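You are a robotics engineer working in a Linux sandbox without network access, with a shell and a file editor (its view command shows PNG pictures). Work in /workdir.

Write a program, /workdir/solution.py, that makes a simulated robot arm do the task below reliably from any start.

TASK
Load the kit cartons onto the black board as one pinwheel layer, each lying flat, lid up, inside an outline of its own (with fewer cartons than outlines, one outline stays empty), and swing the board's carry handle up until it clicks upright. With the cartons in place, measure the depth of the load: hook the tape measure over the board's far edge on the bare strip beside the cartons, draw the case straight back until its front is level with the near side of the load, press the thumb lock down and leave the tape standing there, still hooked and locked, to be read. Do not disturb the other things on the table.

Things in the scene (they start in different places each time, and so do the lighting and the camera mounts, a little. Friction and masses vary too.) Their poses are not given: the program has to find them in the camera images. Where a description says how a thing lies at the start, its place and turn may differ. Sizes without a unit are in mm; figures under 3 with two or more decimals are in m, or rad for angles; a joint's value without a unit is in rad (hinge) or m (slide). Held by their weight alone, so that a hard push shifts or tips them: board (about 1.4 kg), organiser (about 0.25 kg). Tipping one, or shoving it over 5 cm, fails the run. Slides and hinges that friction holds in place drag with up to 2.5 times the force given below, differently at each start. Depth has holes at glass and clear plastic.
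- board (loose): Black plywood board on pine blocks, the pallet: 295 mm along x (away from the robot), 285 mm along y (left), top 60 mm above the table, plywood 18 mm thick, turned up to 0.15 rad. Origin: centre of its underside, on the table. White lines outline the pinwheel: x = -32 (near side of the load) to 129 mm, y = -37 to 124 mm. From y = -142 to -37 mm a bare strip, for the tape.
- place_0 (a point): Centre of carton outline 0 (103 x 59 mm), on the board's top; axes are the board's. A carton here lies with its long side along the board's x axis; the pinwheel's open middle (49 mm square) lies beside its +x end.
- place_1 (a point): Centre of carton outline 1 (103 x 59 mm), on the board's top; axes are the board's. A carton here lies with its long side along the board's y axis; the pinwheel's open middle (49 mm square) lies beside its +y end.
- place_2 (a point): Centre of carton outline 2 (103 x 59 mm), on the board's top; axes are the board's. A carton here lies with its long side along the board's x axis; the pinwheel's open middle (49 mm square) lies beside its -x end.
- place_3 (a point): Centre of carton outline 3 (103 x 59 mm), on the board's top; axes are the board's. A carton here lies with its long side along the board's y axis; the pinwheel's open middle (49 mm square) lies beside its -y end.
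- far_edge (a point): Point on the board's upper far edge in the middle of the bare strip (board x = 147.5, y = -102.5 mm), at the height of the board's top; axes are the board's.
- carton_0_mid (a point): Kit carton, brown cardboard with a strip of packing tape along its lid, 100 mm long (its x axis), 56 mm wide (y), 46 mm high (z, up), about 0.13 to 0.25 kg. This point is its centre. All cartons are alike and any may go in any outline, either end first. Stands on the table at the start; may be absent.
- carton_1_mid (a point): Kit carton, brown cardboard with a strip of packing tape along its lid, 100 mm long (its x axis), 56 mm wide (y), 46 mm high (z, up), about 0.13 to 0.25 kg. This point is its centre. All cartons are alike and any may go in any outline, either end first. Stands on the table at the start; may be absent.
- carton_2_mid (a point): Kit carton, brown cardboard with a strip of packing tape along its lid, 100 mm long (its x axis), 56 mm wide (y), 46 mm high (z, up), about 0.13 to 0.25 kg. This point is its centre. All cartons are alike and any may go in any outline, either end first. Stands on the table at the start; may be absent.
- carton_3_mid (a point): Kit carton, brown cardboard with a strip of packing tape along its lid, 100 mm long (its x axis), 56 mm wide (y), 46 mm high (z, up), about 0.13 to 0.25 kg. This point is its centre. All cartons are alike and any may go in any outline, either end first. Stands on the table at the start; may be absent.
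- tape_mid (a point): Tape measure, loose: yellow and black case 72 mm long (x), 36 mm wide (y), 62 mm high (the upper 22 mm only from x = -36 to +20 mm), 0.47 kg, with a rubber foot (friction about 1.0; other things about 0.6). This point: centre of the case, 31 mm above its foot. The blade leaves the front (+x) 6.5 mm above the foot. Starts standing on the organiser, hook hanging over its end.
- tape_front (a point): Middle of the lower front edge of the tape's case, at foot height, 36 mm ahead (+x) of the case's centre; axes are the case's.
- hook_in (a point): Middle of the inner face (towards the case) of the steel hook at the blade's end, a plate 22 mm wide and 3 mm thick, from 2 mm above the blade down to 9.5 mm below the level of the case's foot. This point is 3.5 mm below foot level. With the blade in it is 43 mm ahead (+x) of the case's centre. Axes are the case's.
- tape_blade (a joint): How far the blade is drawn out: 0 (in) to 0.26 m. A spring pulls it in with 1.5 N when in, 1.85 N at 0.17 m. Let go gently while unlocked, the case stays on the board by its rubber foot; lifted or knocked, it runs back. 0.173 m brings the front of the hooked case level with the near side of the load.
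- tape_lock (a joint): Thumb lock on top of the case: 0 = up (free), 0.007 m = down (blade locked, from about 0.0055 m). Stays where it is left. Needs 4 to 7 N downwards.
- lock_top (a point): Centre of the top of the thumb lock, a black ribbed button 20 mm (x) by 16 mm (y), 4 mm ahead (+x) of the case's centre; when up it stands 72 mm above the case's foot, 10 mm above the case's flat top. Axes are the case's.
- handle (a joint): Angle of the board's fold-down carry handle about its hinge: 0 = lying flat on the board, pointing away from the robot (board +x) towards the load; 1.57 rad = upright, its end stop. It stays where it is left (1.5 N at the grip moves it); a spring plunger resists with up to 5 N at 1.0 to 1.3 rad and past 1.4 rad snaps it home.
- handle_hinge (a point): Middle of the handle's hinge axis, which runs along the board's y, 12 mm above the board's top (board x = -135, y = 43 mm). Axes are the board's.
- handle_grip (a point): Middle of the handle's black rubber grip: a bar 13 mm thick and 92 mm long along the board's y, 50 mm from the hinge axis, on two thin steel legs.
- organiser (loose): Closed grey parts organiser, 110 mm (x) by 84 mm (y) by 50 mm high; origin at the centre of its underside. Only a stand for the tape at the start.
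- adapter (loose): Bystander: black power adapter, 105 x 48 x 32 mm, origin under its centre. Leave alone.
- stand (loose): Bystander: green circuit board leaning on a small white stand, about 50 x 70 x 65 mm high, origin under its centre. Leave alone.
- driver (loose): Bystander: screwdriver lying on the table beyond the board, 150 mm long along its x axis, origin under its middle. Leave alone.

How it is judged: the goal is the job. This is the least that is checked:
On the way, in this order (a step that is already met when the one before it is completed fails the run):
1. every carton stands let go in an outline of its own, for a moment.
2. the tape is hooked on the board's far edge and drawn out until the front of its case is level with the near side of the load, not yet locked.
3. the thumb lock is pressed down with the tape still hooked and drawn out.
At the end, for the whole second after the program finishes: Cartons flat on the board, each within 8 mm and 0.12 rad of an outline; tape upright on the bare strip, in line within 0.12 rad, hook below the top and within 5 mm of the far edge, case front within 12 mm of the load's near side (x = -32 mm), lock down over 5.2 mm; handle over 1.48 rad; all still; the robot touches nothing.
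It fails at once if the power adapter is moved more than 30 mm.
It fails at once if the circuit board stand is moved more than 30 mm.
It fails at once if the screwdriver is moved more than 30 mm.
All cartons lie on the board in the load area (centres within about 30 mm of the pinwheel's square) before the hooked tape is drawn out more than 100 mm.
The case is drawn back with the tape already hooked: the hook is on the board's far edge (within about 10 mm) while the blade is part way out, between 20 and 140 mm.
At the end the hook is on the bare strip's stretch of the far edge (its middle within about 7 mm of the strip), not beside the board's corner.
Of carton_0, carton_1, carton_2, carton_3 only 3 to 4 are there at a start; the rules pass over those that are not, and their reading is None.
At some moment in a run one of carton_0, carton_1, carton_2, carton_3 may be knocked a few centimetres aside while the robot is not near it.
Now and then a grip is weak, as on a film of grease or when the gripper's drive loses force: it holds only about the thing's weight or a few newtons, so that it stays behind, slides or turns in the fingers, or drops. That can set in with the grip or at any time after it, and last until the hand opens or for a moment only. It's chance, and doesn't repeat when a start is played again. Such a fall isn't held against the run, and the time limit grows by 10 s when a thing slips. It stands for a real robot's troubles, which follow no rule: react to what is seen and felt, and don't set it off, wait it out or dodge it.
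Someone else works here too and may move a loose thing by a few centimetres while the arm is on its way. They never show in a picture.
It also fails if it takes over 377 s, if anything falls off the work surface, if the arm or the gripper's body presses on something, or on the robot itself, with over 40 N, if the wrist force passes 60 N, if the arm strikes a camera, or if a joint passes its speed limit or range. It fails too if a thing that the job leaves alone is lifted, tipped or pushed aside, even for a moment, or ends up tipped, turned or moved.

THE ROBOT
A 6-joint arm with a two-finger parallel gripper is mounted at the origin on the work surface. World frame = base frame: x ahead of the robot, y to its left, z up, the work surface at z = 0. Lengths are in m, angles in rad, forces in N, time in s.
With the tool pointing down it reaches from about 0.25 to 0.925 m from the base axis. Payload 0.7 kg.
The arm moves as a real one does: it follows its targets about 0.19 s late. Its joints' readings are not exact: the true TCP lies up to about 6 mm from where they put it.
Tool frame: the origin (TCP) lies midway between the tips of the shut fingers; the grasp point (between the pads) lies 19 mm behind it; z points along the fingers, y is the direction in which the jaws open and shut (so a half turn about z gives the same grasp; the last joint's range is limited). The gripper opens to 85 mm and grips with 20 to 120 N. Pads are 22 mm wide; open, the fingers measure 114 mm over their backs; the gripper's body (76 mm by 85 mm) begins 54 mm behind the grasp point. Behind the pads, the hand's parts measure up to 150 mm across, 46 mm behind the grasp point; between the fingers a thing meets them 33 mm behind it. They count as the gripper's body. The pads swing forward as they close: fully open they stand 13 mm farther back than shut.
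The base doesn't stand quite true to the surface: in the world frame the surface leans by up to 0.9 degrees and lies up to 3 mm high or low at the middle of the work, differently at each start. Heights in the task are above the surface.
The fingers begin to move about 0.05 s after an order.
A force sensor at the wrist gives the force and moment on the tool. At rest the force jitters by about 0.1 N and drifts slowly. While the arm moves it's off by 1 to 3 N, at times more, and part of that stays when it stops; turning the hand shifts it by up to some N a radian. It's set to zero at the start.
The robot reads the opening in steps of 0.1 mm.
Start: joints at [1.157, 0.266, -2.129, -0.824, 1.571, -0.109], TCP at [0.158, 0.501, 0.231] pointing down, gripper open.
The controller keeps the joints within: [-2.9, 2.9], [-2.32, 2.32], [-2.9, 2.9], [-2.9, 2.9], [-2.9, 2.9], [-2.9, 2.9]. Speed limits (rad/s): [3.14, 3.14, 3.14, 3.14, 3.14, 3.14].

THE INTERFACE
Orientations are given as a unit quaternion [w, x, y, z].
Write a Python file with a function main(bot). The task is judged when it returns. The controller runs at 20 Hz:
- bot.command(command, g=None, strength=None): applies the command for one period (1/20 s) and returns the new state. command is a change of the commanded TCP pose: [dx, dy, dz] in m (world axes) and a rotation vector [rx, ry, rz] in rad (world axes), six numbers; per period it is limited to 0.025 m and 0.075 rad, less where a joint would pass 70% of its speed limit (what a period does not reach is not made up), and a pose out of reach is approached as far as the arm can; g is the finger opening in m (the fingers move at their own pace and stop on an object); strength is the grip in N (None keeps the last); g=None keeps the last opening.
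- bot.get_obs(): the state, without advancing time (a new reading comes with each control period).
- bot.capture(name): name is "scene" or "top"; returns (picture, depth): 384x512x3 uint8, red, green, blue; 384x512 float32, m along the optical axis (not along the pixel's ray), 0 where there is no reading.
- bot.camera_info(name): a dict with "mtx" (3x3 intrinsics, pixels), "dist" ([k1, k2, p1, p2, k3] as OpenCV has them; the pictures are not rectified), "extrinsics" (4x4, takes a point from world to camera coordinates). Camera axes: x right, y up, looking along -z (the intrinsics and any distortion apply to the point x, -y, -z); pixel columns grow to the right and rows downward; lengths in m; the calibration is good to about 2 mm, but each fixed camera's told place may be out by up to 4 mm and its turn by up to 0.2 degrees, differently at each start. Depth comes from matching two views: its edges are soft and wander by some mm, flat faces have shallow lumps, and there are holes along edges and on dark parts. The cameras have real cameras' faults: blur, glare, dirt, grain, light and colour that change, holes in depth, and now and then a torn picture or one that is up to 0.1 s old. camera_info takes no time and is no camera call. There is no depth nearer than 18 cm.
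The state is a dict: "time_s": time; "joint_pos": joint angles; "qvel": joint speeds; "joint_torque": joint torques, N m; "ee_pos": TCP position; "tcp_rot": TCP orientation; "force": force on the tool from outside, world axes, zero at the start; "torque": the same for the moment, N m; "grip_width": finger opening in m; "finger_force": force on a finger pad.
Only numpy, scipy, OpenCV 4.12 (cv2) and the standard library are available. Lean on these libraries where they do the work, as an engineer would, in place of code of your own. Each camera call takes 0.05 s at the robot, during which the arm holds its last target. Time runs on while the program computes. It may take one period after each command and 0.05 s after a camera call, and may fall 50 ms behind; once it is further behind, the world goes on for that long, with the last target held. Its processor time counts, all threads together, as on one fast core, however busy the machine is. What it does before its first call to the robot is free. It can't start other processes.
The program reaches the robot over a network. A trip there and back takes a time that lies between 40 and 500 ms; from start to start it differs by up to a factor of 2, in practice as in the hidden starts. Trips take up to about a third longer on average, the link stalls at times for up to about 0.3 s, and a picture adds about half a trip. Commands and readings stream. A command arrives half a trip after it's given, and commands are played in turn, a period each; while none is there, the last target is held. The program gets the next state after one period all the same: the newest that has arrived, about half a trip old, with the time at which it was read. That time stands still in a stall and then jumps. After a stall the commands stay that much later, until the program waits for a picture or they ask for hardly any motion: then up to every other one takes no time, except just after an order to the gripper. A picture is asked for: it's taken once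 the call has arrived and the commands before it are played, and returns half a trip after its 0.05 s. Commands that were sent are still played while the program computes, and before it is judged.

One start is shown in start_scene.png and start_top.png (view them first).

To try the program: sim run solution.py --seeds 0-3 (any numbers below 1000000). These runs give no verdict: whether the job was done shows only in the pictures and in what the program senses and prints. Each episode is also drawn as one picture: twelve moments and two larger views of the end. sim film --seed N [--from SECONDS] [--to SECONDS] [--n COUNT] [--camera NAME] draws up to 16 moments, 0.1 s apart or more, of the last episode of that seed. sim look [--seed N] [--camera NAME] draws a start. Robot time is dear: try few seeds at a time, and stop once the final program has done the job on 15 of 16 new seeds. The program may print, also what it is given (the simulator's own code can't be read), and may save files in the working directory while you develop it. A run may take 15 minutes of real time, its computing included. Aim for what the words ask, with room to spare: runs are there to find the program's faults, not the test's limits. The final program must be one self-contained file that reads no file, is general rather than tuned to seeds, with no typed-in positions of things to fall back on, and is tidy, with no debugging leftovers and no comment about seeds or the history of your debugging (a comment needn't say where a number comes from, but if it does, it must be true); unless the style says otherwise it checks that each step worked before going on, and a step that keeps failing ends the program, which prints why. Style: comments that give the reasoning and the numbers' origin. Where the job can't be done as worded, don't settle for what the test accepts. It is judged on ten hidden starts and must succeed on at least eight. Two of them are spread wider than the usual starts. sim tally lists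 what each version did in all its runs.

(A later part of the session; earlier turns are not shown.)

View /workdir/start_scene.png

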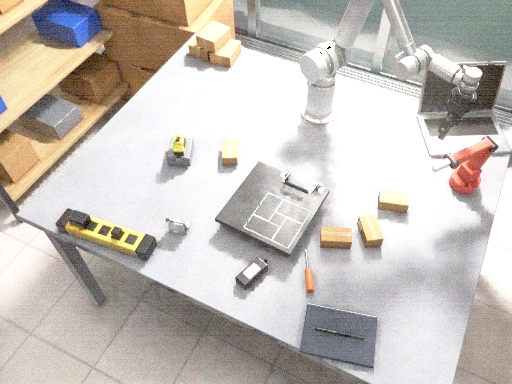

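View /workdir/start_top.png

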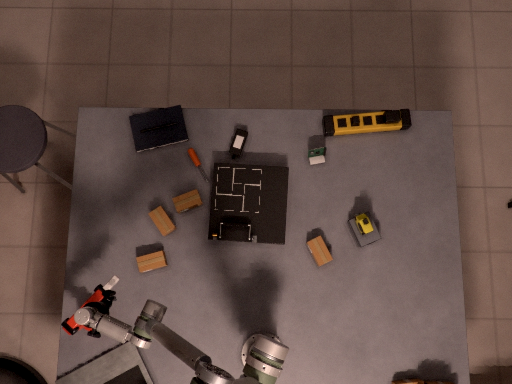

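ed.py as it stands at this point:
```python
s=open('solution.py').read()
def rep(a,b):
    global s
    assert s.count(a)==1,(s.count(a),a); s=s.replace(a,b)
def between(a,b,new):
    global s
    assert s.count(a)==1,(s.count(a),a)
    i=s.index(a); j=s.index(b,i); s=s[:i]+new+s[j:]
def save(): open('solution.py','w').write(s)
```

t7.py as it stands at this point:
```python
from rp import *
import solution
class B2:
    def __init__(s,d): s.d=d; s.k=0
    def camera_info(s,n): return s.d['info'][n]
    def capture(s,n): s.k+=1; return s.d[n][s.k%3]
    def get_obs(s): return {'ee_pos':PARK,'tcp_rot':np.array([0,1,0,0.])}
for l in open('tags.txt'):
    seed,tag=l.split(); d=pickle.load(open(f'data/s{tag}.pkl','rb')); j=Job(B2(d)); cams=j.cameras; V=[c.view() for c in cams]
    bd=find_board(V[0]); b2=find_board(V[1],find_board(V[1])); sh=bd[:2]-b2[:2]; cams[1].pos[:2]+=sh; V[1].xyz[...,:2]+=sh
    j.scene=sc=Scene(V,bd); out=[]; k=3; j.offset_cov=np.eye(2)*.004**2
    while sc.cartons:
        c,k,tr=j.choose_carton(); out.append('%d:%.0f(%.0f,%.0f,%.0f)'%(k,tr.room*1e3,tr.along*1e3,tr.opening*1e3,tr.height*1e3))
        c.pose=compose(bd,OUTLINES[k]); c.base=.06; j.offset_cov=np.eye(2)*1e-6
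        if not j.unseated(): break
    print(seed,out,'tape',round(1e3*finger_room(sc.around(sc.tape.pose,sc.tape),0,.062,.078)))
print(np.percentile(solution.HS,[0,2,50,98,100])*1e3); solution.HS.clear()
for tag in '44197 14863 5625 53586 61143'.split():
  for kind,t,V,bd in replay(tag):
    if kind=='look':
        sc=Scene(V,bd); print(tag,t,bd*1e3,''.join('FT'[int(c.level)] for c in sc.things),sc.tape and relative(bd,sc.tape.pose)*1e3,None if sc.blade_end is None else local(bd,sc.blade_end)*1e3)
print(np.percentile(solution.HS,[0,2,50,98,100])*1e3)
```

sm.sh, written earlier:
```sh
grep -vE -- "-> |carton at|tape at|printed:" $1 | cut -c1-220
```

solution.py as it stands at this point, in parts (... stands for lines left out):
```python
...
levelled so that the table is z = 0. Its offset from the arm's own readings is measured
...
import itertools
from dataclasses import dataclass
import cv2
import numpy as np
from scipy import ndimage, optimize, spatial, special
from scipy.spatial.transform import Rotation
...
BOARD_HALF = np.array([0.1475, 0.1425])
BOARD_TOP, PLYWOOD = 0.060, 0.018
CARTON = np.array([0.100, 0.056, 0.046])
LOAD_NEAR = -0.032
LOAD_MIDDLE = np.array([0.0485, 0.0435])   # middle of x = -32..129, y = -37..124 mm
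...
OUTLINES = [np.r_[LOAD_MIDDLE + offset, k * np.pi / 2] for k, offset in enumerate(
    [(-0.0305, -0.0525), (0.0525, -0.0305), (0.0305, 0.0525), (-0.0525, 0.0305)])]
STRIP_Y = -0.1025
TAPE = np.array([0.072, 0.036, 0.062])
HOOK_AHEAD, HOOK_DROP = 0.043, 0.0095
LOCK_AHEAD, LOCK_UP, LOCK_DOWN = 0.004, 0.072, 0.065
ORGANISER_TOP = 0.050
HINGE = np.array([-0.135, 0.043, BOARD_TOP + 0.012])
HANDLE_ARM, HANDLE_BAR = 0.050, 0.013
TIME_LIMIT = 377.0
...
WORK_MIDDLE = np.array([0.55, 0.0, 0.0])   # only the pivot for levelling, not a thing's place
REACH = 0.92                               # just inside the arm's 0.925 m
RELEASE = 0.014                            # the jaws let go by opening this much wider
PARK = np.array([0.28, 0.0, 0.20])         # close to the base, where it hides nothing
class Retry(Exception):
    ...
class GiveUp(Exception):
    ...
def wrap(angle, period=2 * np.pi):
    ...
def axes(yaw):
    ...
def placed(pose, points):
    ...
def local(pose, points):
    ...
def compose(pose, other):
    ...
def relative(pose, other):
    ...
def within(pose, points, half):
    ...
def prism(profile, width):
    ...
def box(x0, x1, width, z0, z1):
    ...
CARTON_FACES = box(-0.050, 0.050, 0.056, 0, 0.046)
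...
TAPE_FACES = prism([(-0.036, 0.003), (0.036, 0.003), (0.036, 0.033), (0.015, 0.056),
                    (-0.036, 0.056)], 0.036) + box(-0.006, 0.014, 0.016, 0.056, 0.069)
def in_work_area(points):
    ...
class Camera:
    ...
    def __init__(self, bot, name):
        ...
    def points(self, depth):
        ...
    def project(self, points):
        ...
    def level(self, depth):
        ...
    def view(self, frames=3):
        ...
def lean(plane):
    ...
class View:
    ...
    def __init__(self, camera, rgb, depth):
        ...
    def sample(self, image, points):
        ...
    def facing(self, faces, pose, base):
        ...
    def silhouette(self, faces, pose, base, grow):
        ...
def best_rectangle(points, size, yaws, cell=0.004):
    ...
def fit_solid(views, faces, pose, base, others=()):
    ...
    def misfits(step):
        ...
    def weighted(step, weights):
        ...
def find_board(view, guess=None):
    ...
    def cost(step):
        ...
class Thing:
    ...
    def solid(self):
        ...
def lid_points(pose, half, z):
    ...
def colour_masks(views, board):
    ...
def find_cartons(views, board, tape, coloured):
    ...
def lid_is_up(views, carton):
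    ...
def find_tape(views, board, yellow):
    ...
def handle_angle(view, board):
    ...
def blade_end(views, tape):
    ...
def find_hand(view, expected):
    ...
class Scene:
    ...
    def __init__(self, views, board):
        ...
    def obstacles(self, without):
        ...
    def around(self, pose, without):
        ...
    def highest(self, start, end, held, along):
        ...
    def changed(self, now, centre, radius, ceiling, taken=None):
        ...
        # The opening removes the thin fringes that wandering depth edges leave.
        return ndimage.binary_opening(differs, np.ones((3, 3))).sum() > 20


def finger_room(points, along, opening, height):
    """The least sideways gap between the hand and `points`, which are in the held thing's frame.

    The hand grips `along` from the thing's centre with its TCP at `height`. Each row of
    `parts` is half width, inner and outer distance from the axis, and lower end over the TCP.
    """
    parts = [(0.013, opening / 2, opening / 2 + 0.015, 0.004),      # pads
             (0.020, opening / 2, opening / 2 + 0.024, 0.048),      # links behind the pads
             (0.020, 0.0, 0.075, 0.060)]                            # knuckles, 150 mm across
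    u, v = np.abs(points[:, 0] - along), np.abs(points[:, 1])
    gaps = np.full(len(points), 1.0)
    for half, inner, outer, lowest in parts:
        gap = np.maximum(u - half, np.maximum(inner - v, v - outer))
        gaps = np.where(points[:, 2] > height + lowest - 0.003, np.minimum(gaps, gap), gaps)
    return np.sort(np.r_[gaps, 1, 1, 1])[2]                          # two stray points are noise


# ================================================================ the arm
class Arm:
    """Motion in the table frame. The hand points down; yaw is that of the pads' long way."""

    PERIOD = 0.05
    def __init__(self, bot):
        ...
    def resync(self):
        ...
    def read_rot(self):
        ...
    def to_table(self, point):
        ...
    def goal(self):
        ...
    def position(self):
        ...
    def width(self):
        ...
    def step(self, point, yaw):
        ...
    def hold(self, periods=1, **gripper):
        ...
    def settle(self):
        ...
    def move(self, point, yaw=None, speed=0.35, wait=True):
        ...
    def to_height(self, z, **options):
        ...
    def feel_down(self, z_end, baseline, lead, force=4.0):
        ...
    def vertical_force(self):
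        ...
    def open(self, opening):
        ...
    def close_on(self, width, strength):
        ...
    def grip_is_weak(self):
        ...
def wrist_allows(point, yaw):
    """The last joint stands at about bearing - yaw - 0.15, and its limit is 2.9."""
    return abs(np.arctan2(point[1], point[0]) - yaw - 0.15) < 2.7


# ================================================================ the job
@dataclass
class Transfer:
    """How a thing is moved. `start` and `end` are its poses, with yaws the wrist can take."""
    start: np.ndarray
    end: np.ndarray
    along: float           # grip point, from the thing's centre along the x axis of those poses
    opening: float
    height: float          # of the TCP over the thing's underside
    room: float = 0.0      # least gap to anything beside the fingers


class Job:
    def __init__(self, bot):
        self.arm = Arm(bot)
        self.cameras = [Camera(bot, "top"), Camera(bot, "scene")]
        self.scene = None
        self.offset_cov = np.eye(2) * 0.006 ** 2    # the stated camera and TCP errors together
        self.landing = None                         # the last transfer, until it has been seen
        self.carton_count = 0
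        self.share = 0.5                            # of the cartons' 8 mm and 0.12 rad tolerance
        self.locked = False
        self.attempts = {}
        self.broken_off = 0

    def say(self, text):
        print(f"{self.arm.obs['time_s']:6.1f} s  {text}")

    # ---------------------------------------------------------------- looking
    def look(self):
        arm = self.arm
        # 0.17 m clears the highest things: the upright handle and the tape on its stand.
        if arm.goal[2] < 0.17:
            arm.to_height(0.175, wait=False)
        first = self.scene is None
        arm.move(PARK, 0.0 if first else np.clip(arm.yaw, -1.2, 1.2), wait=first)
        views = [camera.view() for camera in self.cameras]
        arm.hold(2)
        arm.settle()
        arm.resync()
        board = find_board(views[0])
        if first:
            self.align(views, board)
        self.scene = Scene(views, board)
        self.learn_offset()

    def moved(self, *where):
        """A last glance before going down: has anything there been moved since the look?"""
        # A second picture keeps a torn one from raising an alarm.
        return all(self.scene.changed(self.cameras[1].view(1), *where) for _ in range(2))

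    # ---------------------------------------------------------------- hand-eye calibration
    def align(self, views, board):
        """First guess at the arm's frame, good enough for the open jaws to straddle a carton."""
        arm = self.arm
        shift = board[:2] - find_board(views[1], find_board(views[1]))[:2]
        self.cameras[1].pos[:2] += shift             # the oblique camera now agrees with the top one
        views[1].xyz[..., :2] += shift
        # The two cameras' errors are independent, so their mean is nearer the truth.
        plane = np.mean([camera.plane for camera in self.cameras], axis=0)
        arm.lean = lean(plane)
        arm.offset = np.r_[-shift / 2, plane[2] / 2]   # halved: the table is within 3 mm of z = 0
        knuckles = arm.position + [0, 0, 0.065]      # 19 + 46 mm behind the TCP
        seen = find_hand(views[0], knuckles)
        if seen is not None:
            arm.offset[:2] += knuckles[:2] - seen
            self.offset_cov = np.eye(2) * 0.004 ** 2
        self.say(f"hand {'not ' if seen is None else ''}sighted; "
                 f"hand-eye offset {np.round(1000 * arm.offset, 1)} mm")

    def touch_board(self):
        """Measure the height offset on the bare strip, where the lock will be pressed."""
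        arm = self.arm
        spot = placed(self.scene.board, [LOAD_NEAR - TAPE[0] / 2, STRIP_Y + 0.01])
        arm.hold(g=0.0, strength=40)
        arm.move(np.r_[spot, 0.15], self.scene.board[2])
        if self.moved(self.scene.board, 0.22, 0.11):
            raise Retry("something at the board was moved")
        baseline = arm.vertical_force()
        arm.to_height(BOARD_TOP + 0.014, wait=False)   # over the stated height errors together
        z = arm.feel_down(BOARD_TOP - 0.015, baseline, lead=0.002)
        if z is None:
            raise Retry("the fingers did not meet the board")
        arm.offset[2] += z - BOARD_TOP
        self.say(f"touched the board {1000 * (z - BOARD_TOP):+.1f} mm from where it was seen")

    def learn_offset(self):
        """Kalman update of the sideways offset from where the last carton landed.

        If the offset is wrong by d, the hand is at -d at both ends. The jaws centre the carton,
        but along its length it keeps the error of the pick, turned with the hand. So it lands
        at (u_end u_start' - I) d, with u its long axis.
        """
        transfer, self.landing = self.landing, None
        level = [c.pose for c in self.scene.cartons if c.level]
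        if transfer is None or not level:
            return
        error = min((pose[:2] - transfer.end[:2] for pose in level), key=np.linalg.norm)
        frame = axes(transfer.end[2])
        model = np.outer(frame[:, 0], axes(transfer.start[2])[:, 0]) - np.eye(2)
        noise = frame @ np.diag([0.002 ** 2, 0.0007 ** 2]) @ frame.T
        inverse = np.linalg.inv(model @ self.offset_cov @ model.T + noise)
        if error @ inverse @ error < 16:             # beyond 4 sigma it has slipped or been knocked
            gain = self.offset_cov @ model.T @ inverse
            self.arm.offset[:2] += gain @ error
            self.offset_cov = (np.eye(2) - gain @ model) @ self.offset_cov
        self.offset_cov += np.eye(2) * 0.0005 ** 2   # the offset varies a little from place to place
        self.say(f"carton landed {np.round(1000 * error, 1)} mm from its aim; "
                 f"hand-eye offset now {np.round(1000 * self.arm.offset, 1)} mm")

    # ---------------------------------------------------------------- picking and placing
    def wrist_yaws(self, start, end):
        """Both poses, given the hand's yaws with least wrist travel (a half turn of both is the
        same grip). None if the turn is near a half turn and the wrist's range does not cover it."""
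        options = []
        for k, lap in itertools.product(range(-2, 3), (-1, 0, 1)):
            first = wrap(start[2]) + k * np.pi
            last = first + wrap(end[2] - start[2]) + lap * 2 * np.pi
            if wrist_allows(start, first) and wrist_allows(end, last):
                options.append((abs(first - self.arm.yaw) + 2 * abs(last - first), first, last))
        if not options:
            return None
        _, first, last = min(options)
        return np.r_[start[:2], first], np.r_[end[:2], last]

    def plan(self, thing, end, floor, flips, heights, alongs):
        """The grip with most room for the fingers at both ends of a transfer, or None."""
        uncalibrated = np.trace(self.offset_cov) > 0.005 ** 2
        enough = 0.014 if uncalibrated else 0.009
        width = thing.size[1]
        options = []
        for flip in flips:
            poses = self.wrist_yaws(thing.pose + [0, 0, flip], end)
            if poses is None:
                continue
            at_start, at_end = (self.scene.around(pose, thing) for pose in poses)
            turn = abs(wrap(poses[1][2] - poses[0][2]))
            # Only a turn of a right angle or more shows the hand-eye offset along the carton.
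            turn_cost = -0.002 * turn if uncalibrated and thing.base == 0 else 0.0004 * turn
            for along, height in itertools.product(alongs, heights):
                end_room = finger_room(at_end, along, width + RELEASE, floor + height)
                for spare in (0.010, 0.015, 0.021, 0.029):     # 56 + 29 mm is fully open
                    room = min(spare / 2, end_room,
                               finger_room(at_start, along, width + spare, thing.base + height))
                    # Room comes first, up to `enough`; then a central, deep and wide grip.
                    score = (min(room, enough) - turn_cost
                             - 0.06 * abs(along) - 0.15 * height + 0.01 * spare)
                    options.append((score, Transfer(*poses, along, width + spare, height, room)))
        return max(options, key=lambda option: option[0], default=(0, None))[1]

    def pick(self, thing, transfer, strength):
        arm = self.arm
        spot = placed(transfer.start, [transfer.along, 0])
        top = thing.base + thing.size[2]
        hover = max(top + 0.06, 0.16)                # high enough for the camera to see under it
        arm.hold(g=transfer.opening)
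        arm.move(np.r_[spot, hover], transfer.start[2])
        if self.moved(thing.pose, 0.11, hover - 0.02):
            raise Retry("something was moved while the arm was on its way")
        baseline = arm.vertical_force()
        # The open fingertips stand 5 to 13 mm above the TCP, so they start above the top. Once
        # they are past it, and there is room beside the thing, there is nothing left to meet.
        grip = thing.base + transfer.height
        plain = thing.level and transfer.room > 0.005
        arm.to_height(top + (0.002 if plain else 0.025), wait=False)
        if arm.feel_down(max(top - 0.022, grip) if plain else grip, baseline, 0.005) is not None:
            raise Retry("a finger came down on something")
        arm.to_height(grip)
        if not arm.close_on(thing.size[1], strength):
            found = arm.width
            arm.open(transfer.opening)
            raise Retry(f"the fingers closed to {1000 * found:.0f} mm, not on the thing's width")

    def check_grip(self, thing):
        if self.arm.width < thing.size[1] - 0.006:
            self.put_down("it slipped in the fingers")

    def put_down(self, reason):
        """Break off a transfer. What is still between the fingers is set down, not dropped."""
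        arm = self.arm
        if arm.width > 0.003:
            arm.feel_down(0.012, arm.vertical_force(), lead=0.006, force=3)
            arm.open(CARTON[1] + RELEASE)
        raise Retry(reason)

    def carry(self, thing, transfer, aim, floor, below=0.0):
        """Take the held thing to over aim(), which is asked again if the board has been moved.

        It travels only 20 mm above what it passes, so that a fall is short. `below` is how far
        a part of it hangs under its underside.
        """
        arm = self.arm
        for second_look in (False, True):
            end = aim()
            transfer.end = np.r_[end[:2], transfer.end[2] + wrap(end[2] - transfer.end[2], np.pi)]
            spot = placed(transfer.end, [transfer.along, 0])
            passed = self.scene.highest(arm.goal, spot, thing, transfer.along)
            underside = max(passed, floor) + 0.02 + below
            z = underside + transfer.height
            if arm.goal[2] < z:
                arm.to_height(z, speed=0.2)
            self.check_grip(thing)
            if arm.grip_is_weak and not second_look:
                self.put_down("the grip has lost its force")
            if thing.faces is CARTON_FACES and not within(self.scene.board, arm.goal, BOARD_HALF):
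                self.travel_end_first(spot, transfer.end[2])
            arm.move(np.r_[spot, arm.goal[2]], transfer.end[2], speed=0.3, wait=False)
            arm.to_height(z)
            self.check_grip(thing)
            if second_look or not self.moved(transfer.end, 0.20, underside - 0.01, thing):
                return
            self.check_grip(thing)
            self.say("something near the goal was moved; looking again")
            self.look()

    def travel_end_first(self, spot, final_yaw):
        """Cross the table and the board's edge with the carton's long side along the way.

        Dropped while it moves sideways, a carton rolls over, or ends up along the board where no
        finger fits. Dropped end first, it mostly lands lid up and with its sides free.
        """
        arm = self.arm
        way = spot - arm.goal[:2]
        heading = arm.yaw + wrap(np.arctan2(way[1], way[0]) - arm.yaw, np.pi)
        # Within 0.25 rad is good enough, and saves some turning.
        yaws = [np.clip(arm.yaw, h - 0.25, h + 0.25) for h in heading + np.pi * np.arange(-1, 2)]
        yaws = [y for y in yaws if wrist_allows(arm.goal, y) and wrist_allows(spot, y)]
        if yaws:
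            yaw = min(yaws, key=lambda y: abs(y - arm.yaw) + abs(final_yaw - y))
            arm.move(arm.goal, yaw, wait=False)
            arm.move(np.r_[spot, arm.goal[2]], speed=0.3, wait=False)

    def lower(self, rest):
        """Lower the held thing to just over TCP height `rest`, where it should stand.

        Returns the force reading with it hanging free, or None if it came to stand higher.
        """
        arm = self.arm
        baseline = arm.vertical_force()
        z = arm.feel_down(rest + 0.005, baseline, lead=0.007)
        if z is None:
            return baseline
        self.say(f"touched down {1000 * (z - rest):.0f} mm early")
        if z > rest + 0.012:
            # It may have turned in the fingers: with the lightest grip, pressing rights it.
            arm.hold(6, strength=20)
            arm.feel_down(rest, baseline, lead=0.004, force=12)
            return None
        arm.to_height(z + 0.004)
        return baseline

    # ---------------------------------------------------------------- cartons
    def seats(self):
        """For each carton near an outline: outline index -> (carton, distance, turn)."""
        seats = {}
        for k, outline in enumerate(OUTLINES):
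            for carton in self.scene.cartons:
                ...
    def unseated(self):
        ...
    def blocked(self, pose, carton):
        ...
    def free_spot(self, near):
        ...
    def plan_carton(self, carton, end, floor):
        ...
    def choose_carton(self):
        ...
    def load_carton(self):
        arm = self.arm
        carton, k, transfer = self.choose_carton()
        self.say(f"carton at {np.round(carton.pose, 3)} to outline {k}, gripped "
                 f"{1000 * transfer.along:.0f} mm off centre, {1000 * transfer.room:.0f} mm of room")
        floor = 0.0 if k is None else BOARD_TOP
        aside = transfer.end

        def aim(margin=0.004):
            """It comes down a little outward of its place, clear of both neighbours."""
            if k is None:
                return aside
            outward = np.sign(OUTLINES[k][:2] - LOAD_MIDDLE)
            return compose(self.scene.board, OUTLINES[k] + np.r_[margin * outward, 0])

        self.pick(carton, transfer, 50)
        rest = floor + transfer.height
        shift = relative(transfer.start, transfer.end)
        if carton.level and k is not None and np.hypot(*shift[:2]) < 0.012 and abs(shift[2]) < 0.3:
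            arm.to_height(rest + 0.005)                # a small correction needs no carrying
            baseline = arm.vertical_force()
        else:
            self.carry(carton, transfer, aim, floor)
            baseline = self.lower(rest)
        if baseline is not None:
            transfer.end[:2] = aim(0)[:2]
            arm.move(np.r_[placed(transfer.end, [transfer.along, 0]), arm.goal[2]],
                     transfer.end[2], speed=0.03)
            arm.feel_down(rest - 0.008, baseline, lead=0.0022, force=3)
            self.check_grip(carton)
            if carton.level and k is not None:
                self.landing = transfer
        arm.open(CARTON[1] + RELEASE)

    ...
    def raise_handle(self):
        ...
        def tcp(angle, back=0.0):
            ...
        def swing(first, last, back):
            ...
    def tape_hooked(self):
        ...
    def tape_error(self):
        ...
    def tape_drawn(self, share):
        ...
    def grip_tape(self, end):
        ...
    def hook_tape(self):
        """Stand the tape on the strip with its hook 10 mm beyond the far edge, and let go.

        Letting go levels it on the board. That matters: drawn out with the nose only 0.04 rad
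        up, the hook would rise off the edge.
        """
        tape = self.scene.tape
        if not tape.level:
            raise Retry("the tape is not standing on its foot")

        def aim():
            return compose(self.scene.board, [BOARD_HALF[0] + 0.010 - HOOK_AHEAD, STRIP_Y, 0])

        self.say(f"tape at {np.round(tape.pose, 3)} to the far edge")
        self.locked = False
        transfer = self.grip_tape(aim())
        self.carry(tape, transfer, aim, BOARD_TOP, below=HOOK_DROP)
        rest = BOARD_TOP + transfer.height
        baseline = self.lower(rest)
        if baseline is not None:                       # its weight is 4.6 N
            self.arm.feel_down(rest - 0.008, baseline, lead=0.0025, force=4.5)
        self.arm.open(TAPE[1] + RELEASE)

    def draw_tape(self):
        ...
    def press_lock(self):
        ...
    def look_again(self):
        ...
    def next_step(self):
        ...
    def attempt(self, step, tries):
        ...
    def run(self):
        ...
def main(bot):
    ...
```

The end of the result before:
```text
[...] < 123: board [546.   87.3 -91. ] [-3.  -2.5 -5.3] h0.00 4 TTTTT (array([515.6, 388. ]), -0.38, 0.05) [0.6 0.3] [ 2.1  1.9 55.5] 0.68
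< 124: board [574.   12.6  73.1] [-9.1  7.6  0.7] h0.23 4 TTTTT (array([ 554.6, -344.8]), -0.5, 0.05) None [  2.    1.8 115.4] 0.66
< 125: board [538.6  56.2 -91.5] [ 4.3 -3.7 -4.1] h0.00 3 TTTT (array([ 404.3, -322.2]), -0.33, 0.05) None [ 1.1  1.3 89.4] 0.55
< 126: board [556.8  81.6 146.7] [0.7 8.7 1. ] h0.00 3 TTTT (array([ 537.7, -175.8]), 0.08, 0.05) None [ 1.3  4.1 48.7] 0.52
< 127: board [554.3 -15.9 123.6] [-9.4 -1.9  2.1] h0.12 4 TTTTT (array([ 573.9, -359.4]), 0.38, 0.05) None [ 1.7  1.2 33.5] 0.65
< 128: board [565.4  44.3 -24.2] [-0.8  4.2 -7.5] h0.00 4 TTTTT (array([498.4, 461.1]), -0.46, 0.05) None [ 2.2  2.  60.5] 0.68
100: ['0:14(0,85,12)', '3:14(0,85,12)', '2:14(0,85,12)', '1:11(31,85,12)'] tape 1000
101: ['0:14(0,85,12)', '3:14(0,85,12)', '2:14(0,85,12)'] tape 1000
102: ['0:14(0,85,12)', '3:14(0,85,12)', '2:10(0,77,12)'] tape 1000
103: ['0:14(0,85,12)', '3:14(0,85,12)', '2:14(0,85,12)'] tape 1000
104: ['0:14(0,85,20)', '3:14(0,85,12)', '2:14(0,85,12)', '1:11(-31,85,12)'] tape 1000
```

```bash
cd /workdir && python3 - <<'EOF'
import re
for a,b in zip(open('a.txt'),open('b.txt')):
    f=lambda s:[float(x) for x in re.findall(r'-?\d+\.?\d*',s)]
    A,B=f(a)[:12],f(b)[:12]
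    g=lambda s:re.search(r' [FT]+ ',s).group()
    print(int(A[0]),g(a)==g(b),round(max(abs(x-y) for x,y in zip(A,B)),1),end=' | ')
EOF
echo; sim run solution.py --seeds 206,208-210 > f3.txt 2>&1; sh sm.sh f3.txt | grep -v landed
```

```text
100 True 0.2 | 101 True 0.2 | 102 True 0.1 | 103 True 0.2 | 104 True 0.2 | 105 True 0.5 | 106 True 0.1 | 107 True 0.1 | 108 True 0.1 | 109 True 0.1 | 110 True 0.2 | 111 True 0.2 | 112 True 0.1 | 113 True 0.2 | 114 True 0.2 | 115 True 0.2 | 116 True 0.2 | 117 True 0.3 | 118 True 0.2 | 119 True 0.3 | 120 True 0.4 | 121 True 0.3 | 122 True 0.1 | 123 True 0.2 | 124 True 0.1 | 125 True 0.4 | 126 True 0.1 | 127 True 0.1 | 128 True 0.2 | 129 True 0.5 | 
seed 206: ran (239.32 s, 9.28 s of it while the program computed)
  peaks (forces smoothed over 0.04 s; joint_speed as a share of its limit): {'wrist_N': 37.21, 'joint_speed': 0.62}; upsets: ['carton_0 was moved 22 mm at 18.0 s', 'carton_2 knocked at 69.3 s']
       4.6 s  hand sighted; hand-eye offset [ 0.7 -4.5 -1. ] mm
      11.8 s  touched the board -0.9 mm from where it was seen
      18.7 s  load_carton broke off: something was moved while the arm was on its way
      79.5 s  load_carton broke off: the fingers closed to 67 mm, not on the thing's width
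     119.8 s  touched down 46 mm early
     234.1 s  lock pressed to 65.1 mm over the board
     237.4 s  done: cartons off by 3.4 mm / 0.047 rad, 2.4 mm / 0.033 rad, 1.5 mm / 0.011 rad, 2.2 mm / 0.007 rad; handle at 1.53 rad; tape front off by +1.8 mm, turned +0.007 rad, locked
seed 208: ran (160.48 s, 5.25 s of it while the program computed)
  peaks (forces smoothed over 0.04 s; joint_speed as a share of its limit): {'wrist_N': 30.2, 'joint_speed': 0.6}; upsets: ['carton_0 knocked at 33.4 s']
       4.9 s  hand sighted; hand-eye offset [ 2.7 -1.1  0.7] mm
      12.2 s  touched the board +0.8 mm from where it was seen
     154.9 s  lock pressed to 65.1 mm over the board
     158.7 s  done: cartons off by 2.7 mm / 0.014 rad, 0.2 mm / 0.004 rad, 0.8 mm / 0.020 rad; handle at 1.57 rad; tape front off by +2.9 mm, turned -0.008 rad, locked
seed 209: ran (149.14 s, 5.44 s of it while the program computed)
  peaks (forces smoothed over 0.04 s; joint_speed as a share of its limit): {'wrist_N': 31.15, 'joint_speed': 0.47}
       4.1 s  hand sighted; hand-eye offset [1.  4.9 1.9] mm
      10.7 s  touched the board +0.7 mm from where it was seen
      77.4 s  touched down 6 mm early
     144.4 s  lock pressed to 65.2 mm over the board
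     147.3 s  done: cartons off by 2.9 mm / 0.030 rad, 2.2 mm / 0.016 rad, 0.1 mm / 0.007 rad; handle at 1.50 rad; tape front off by +1.5 mm, turned +0.004 rad, locked
seed 210: ran (193.37 s, 6.95 s of it while the program computed)
  peaks (forces smoothed over 0.04 s; joint_speed as a share of its limit): {'wrist_N': 36.31, 'joint_speed': 0.52}; upsets: ['carton_0 was moved 23 mm at 38.1 s', 'carton_1 knocked at 45.1 s']
       4.5 s  hand sighted; hand-eye offset [ 2.  7. -1.] mm
      11.2 s  touched the board +0.9 mm from where it was seen
      47.9 s  something near the goal was moved; looking again
      58.9 s  touched down 47 mm early
     188.7 s  lock pressed to 65.1 mm over the board
     191.7 s  stopped: all is in place, but a carton has turned over and lies lid down
seed 206 drawn, picture: /workdir/pics/film_77_206.png
seed 208 drawn, picture: /workdir/pics/film_77_208.png
seed 209 drawn, picture: /workdir/pics/film_77_209.png
seed 210 drawn, picture: /workdir/pics/film_77_210.png
4 run
```

```bash
cd /workdir && sed -n '/seed 206: ran/,/seed 208: ran/p;/seed 210: ran/,$p' f3.txt | cut -c1-200; sim film --seed 210 --from 42 --to 72 --n 16 --camera scene;  sim film --seed 206 --from 104 --to 134 --n 16 --camera scene
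```

View /workdir/pics/film_77_210.png

```text
seed 206: ran (239.32 s, 9.28 s of it while the program computed)
  peaks (forces smoothed over 0.04 s; joint_speed as a share of its limit): {'wrist_N': 37.21, 'joint_speed': 0.62}; upsets: ['carton_0 was moved 22 mm at 18.0 s', 'carton_2 knocked at 69.3 s']
  printed:
       4.6 s  hand sighted; hand-eye offset [ 0.7 -4.5 -1. ] mm
      11.8 s  touched the board -0.9 mm from where it was seen
      15.3 s  carton at [0.61  0.335 3.103] to outline 0, gripped 0 mm off centre, 14 mm of room
      18.7 s  load_carton broke off: something was moved while the arm was on its way
      23.3 s  carton at [0.602 0.356 3.097] to outline 0, gripped 0 mm off centre, 14 mm of room
      46.5 s  carton landed [4.1 0.5] mm from its aim; hand-eye offset now [ 0.6 -5.2 -2. ] mm
      46.5 s  carton at [ 0.579 -0.297  0.038] to outline 3, gripped 0 mm off centre, 14 mm of room
      71.4 s  carton landed [-50.6  -5.9] mm from its aim; hand-eye offset now [ 0.6 -5.2 -2. ] mm
      71.4 s  carton at [0.498 0.14  1.606] to outline 3, gripped 26 mm off centre, 13 mm of room
      79.5 s  load_carton broke off: the fingers closed to 67 mm, not on the thing's width
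      83.1 s  carton at [0.5   0.141 1.577] to outline 3, gripped 0 mm off centre, 14 mm of room
     102.7 s  carton landed [-2.3  0.6] mm from its aim; hand-eye offset now [ 2.9 -5.3 -2. ] mm
     102.7 s  carton at [ 0.368 -0.305  0.061] to outline 2, gripped 0 mm off centre, 14 mm of room
     119.8 s  touched down 46 mm early
     125.8 s  carton at [0.629 0.174 3.164] to outline 2, gripped 0 mm off centre, 14 mm of room
     142.1 s  carton landed [0.7 0.6] mm from its aim; hand-eye offset now [ 2.9 -5.7 -2. ] mm
     142.1 s  carton at [0.301 0.301 1.783] to outline 1, gripped -31 mm off centre, 10 mm of room
     168.9 s  carton landed [0.4 2.3] mm from its aim; hand-eye offset now [ 2.6 -5.7 -2. ] mm
     185.7 s  tape at [0.45  0.346 0.27 ] to the far edge
     234.1 s  lock pressed to 65.1 mm over the board
     237.4 s  done: cartons off by 3.4 mm / 0.047 rad, 2.4 mm / 0.033 rad, 1.5 mm / 0.011 rad, 2.2 mm / 0.007 rad; handle at 1.53 rad; tape front off by +1.8 mm, turned +0.007 rad, locked
seed 208: ran (160.48 s, 5.25 s of it while the program computed)
seed 210: ran (193.37 s, 6.95 s of it while the program computed)
  peaks (forces smoothed over 0.04 s; joint_speed as a share of its limit): {'wrist_N': 36.31, 'joint_speed': 0.52}; upsets: ['carton_0 was moved 23 mm at 38.1 s', 'carton_1 knocked at 45.1 s']
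  printed:
       4.5 s  hand sighted; hand-eye offset [ 2.  7. -1.] mm
      11.2 s  touched the board +0.9 mm from where it was seen
      14.5 s  carton at [ 0.541 -0.243  2.032] to outline 0, gripped 0 mm off centre, 14 mm of room
      36.1 s  carton landed [-0.3  2.1] mm from its aim; hand-eye offset now [ 1.   4.9 -0.1] mm
      36.1 s  carton at [0.495 0.325 1.661] to outline 3, gripped 0 mm off centre, 14 mm of room
      47.9 s  something near the goal was moved; looking again
      58.9 s  touched down 47 mm early
      63.0 s  carton at [0.589 0.126 0.048] to outline 0, gripped 0 mm off centre, 14 mm of room
      80.2 s  carton landed [1.4 0.2] mm from its aim; hand-eye offset now [ 1.   4.8 -0.1] mm
      80.2 s  carton at [0.544 0.288 1.739] to outline 3, gripped 0 mm off centre, 14 mm of room
     101.6 s  carton landed [-1.3  1. ] mm from its aim; hand-eye offset now [ 2.   4.9 -0.1] mm
     101.6 s  carton at [0.322 0.261 2.767] to outline 2, gripped 0 mm off centre, 14 mm of room
     124.5 s  carton landed [0.2 0.8] mm from its aim; hand-eye offset now [ 2.   4.5 -0.1] mm
     143.2 s  tape at [ 0.498 -0.383  5.582] to the far edge
     188.7 s  lock pressed to 65.1 mm over the board
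     191.7 s  stopped: all is in place, but a carton has turned over and lies lid down
seed 206 drawn, picture: /workdir/pics/film_77_206.png
seed 208 drawn, picture: /workdir/pics/film_77_208.png
seed 209 drawn, picture: /workdir/pics/film_77_209.png
seed 210 drawn, picture: /workdir/pics/film_77_210.png
4 run
picture: /workdir/pics/part_3_210.png
picture: /workdir/pics/part_4_206.png
```

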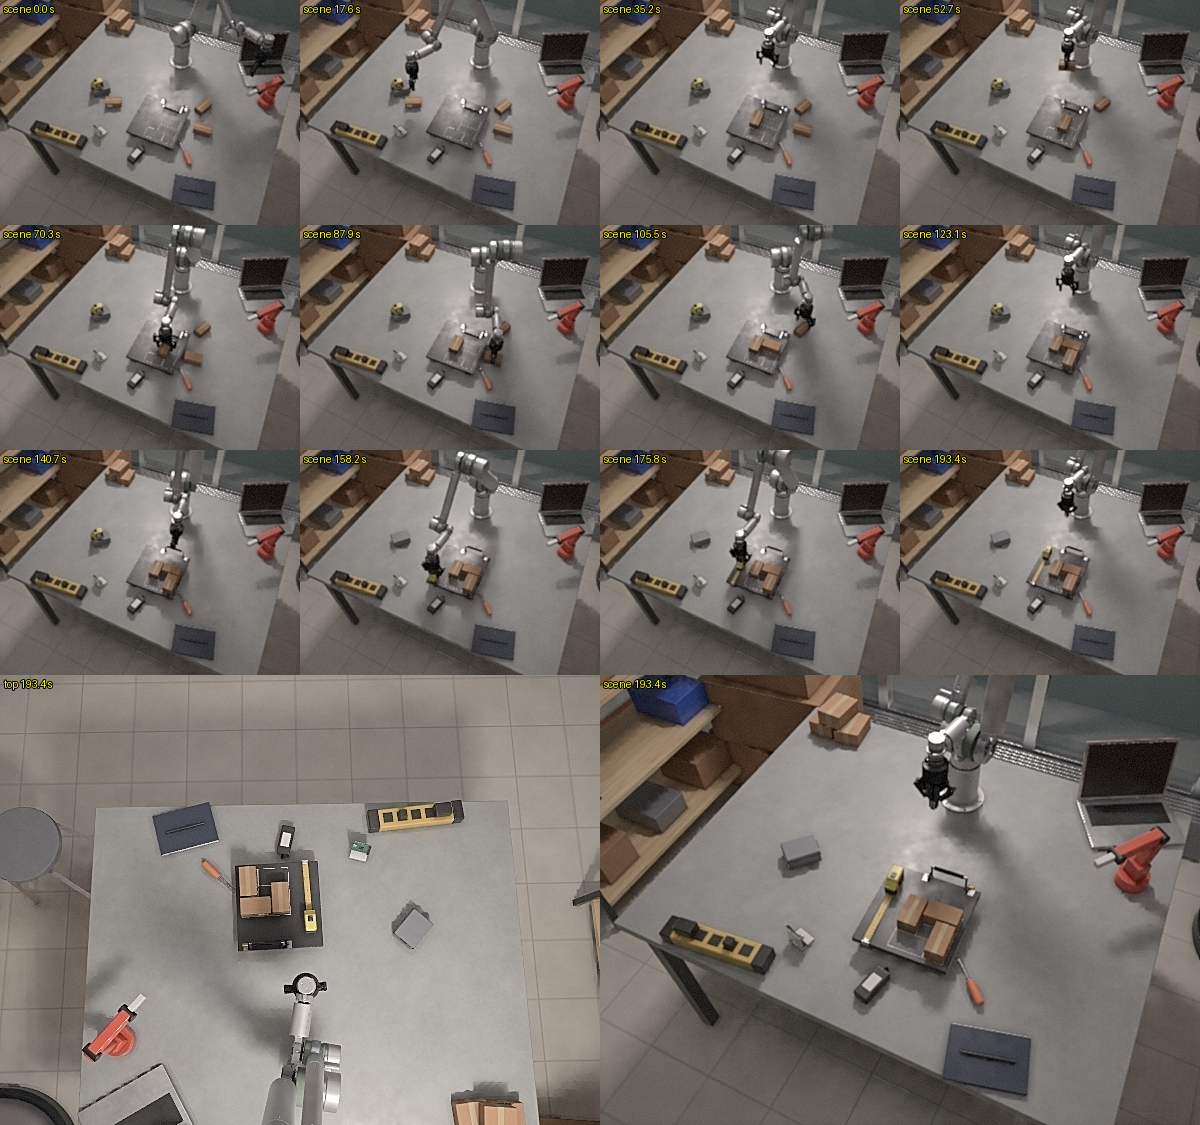

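View /workdir/pics/part_4_206.png

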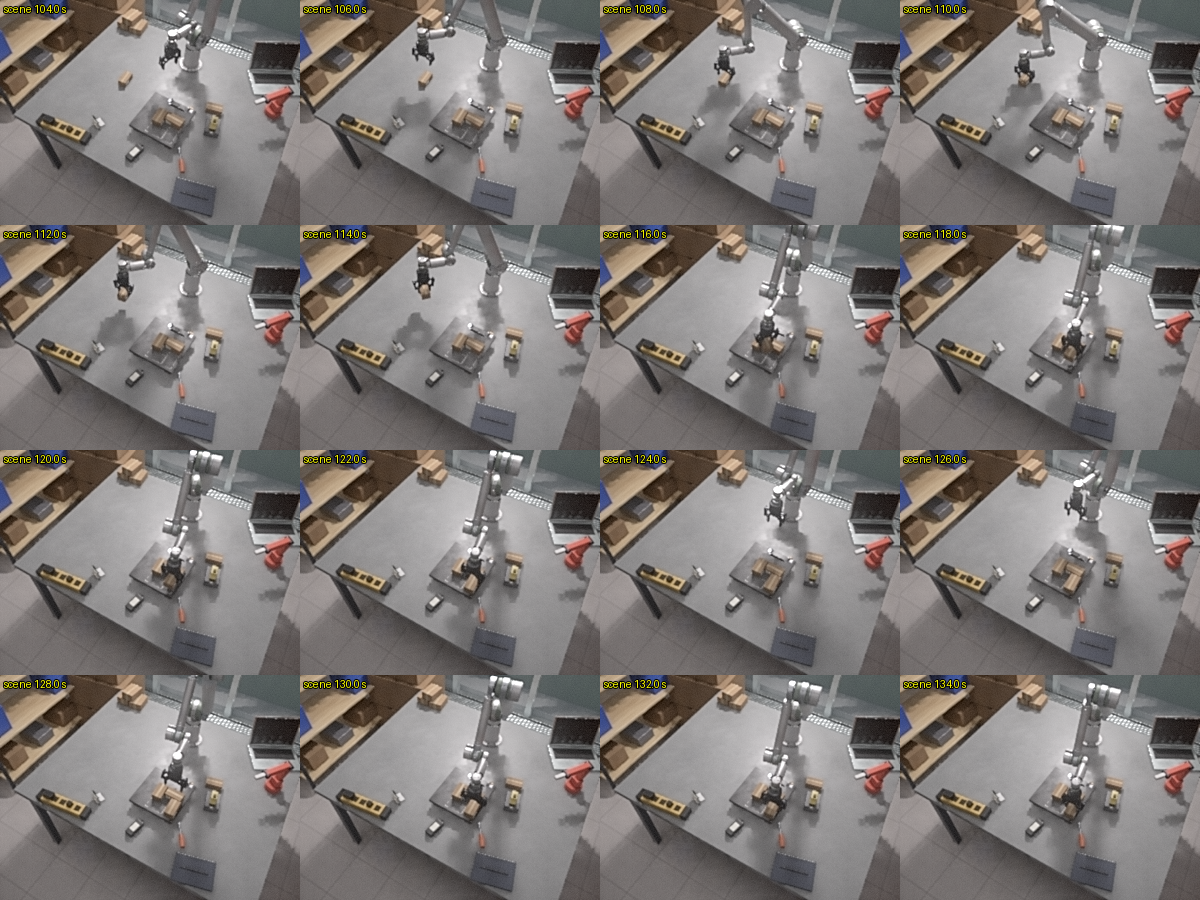

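```bash
cd /workdir && cat > e13.py <<'EOF'
from ed import *
between('''    The hand grips `along` from the thing's centre''','''    return np.sort(np.r_[gaps, 1, 1, 1])''','''    The hand grips `along` from the thing's centre with its TCP at `height`. Each row of
    `parts` is half width, outer distance from the axis, and lower end over the TCP. The space
    between the fingers counts as theirs, since they close across it.
    """
    parts = [(0.013, opening / 2 + 0.015, 0.004),      # pads
             (0.020, opening / 2 + 0.024, 0.048),      # links behind the pads
             (0.020, 0.075, 0.060)]                    # knuckles, 150 mm across
    u, v = np.abs(points[:, 0] - along), np.abs(points[:, 1])
    gaps = np.full(len(points), 1.0)
    for half, outer, lowest in parts:
        gap = np.maximum(u - half, v - outer)
        gaps = np.where(points[:, 2] > height + lowest - 0.003, np.minimum(gaps, gap), gaps)
''')
rep("[2]                          # two stray","[2]            # two stray")
rep('''        self.locked = False
        self.attempts''','''        self.margin = 0.007                         # pick errors of up to 5 mm were measured
        self.locked = False
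        self.attempts''')
between("    def lower(self, rest):","    # ---------------------------------------------------------------- cartons",'''    def deliver(self, thing, transfer, aim, floor, below=0.0):
        """Bring the held thing to just over aim(), or back to its start if that place is taken.

        Returns the force reading with it hanging free, or None if it came to stand higher.
        """
        arm, planned_in = self.arm, self.scene
        rest = floor + transfer.height

        def put_back(reason):
            transfer.end = transfer.start
            self.carry(thing, transfer, lambda: transfer.start, thing.base, below)
            self.put_down(reason)

        self.carry(thing, transfer, aim, floor, below)
        if self.scene is not planned_in:
            p = self.scene.around(transfer.end, thing)
            under = (np.abs(p[:, :2]) < thing.size[:2] / 2).all(1) & (p[:, 2] > floor + 0.025)
            if under.sum() > 2 or finger_room(p, transfer.along, thing.size[1] + RELEASE, rest) < 0:
                put_back("its goal is no longer free")
        baseline = arm.vertical_force()
        z = arm.feel_down(rest + 0.005, baseline, lead=0.007)
        if z is None:
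            return baseline
        self.say(f"touched down {1000 * (z - rest):.0f} mm early")
        if abs(z - rest - CARTON[2]) < 0.004:          # let go on a lid's edge, it would tumble off
            arm.to_height(z + 0.02, speed=0.1)
            self.margin = 0.011
            put_back("it came down on a carton")
        if z > rest + 0.012:
            # It may have turned in the fingers: with the lightest grip, pressing rights it.
            arm.hold(6, strength=20)
            arm.feel_down(rest, baseline, lead=0.004, force=12)
            return None
        arm.to_height(z + 0.004)
        return baseline

''')
rep("def aim(margin=0.004):","def aim(margin=self.margin):")
rep('''            self.carry(carton, transfer, aim, floor)
            baseline = self.lower(rest)
''','''            baseline = self.deliver(carton, transfer, aim, floor)
''')
rep('''        self.carry(tape, transfer, aim, BOARD_TOP, below=HOOK_DROP)
        rest = BOARD_TOP + transfer.height
        baseline = self.lower(rest)
''','''        baseline = self.deliver(tape, transfer, aim, BOARD_TOP, below=HOOK_DROP)
        rest = BOARD_TOP + transfer.height
''')
rep("# pick errors of up to 5 mm were measured","# over the 5 mm that a grip was seen to be off")
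save()
EOF
python3 e13.py; python3 t7.py > c7.txt 2>&1; diff b7.txt c7.txt; cat out*.txt f?.txt | grep -oE "(knocked|moved [0-9]+ mm) at [0-9.]+" | awk '{print $1,$NF}' | sort -k1,1 -k2g | awk '{printf "%s%s ", substr($1,1,1),$2}'; echo;  sim run solution.py --seeds 206,210 > f4.txt 2>&1; cut -c1-200 f4.txt
```

```text
k11.5 k14.3 k15.7 k17.4 k21.8 k23.2 k25.4 k25.6 k25.6 k33.3 k33.3 k33.4 k36.0 k36.3 k36.8 k43.2 k43.2 k44.6 k45.1 k49.1 k57.1 k67.3 k68.7 k69.3 k75.4 m6.8 m12.5 m17.1 m17.2 m17.7 m18.0 m19.8 m37.7 m38.1 m44.5 m52.0 m55.2 m55.4 m88.1 
seed 206: ran (251.49 s, 8.06 s of it while the program computed)
  peaks (forces smoothed over 0.04 s; joint_speed as a share of its limit): {'wrist_N': 36.56, 'joint_speed': 0.63}; upsets: ['carton_0 was moved 22 mm at 17.6 s', 'carton_2 knocked at 63.9 s']
  printed:
       4.6 s  hand sighted; hand-eye offset [ 0.7 -4.5 -1. ] mm
      11.5 s  touched the board -0.9 mm from where it was seen
      15.0 s  carton at [ 0.61   0.335 -0.041] to outline 0, gripped 0 mm off centre, 14 mm of room
      18.2 s  load_carton broke off: something was moved while the arm was on its way
      22.9 s  carton at [ 0.602  0.356 -0.045] to outline 0, gripped 0 mm off centre, 14 mm of room
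      45.6 s  carton landed [4.  0.4] mm from its aim; hand-eye offset now [ 0.6 -5.1 -2. ] mm
      45.6 s  carton at [ 0.579 -0.297  0.038] to outline 3, gripped 0 mm off centre, 14 mm of room
      60.3 s  load_carton broke off: it slipped in the fingers
      63.8 s  carton at [ 0.586 -0.294  0.063] to outline 3, gripped 0 mm off centre, 14 mm of room
      66.6 s  load_carton broke off: something was moved while the arm was on its way
      71.0 s  carton at [ 0.531 -0.305  0.07 ] to outline 3, gripped 0 mm off centre, 14 mm of room
      82.5 s  load_carton broke off: it slipped in the fingers
      86.4 s  carton at [ 0.531 -0.303  0.096] to outline 3, gripped 0 mm off centre, 14 mm of room
     111.2 s  carton landed [-2.2 -0.7] mm from its aim; hand-eye offset now [ 2.5 -4.8 -2. ] mm
     111.2 s  carton at [ 0.368 -0.305  0.063] to outline 2, gripped 0 mm off centre, 14 mm of room
     137.6 s  carton landed [-4.7  1.3] mm from its aim; hand-eye offset now [ 2.4 -5.6 -2. ] mm
     137.6 s  carton at [0.628 0.165 3.105] to outline 2, gripped 0 mm off centre, 14 mm of room
     153.3 s  carton landed [1.1 0.4] mm from its aim; hand-eye offset now [ 2.4 -5.8 -2. ] mm
     153.3 s  carton at [0.301 0.301 1.783] to outline 1, gripped -31 mm off centre, 11 mm of room
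     180.1 s  carton landed [-0.  2.] mm from its aim; hand-eye offset now [ 2.4 -5.8 -2. ] mm
     197.3 s  tape at [0.45  0.346 0.275] to the far edge
     246.3 s  lock pressed to 65.1 mm over the board
     249.6 s  done: cartons off by 3.6 mm / 0.010 rad, 2.2 mm / 0.034 rad, 0.9 mm / 0.014 rad, 3.3 mm / 0.032 rad; handle at 1.49 rad; tape front off by +1.7 mm, turned +0.000 rad, locked
seed 210: ran (201.36 s, 7.08 s of it while the program computed)
  peaks (forces smoothed over 0.04 s; joint_speed as a share of its limit): {'wrist_N': 30.71, 'joint_speed': 0.52}; upsets: ['carton_0 was moved 23 mm at 37.7 s', 'carton_1 knocked at 45.1 s']
  printed:
       4.5 s  hand sighted; hand-eye offset [ 2.  7. -1.] mm
      10.8 s  touched the board +0.9 mm from where it was seen
      14.1 s  carton at [ 0.541 -0.243  2.032] to outline 0, gripped 0 mm off centre, 14 mm of room
      35.7 s  carton landed [-0.   2.1] mm from its aim; hand-eye offset now [ 0.8  4.9 -0.1] mm
      35.7 s  carton at [0.495 0.325 1.662] to outline 3, gripped 0 mm off centre, 14 mm of room
      47.5 s  something near the goal was moved; looking again
      67.4 s  load_carton broke off: its goal is no longer free
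      71.5 s  carton at [0.59  0.126 3.188] to outline 0, gripped 0 mm off centre, 14 mm of room
      88.9 s  carton landed [1.6 0.2] mm from its aim; hand-eye offset now [ 0.8  4.8 -0.1] mm
      88.9 s  carton at [0.491 0.324 1.672] to outline 3, gripped 0 mm off centre, 14 mm of room
     110.5 s  carton landed [-1.4  1.6] mm from its aim; hand-eye offset now [ 1.9  4.9 -0.1] mm
     110.5 s  carton at [0.322 0.261 2.767] to outline 2, gripped 0 mm off centre, 14 mm of room
     132.9 s  carton landed [0.4 0.7] mm from its aim; hand-eye offset now [ 1.9  4.5 -0.1] mm
     151.8 s  tape at [ 0.498 -0.383  5.583] to the far edge
     196.4 s  lock pressed to 65.2 mm over the board
     199.5 s  done: cartons off by 1.5 mm / 0.006 rad, 0.7 mm / 0.010 rad, 2.1 mm / 0.021 rad; handle at 1.55 rad; tape front off by +1.2 mm, turned -0.011 rad, locked
seed 206 drawn, picture: /workdir/pics/film_79_206.png
seed 210 drawn, picture: /workdir/pics/film_79_210.png
2 run
```

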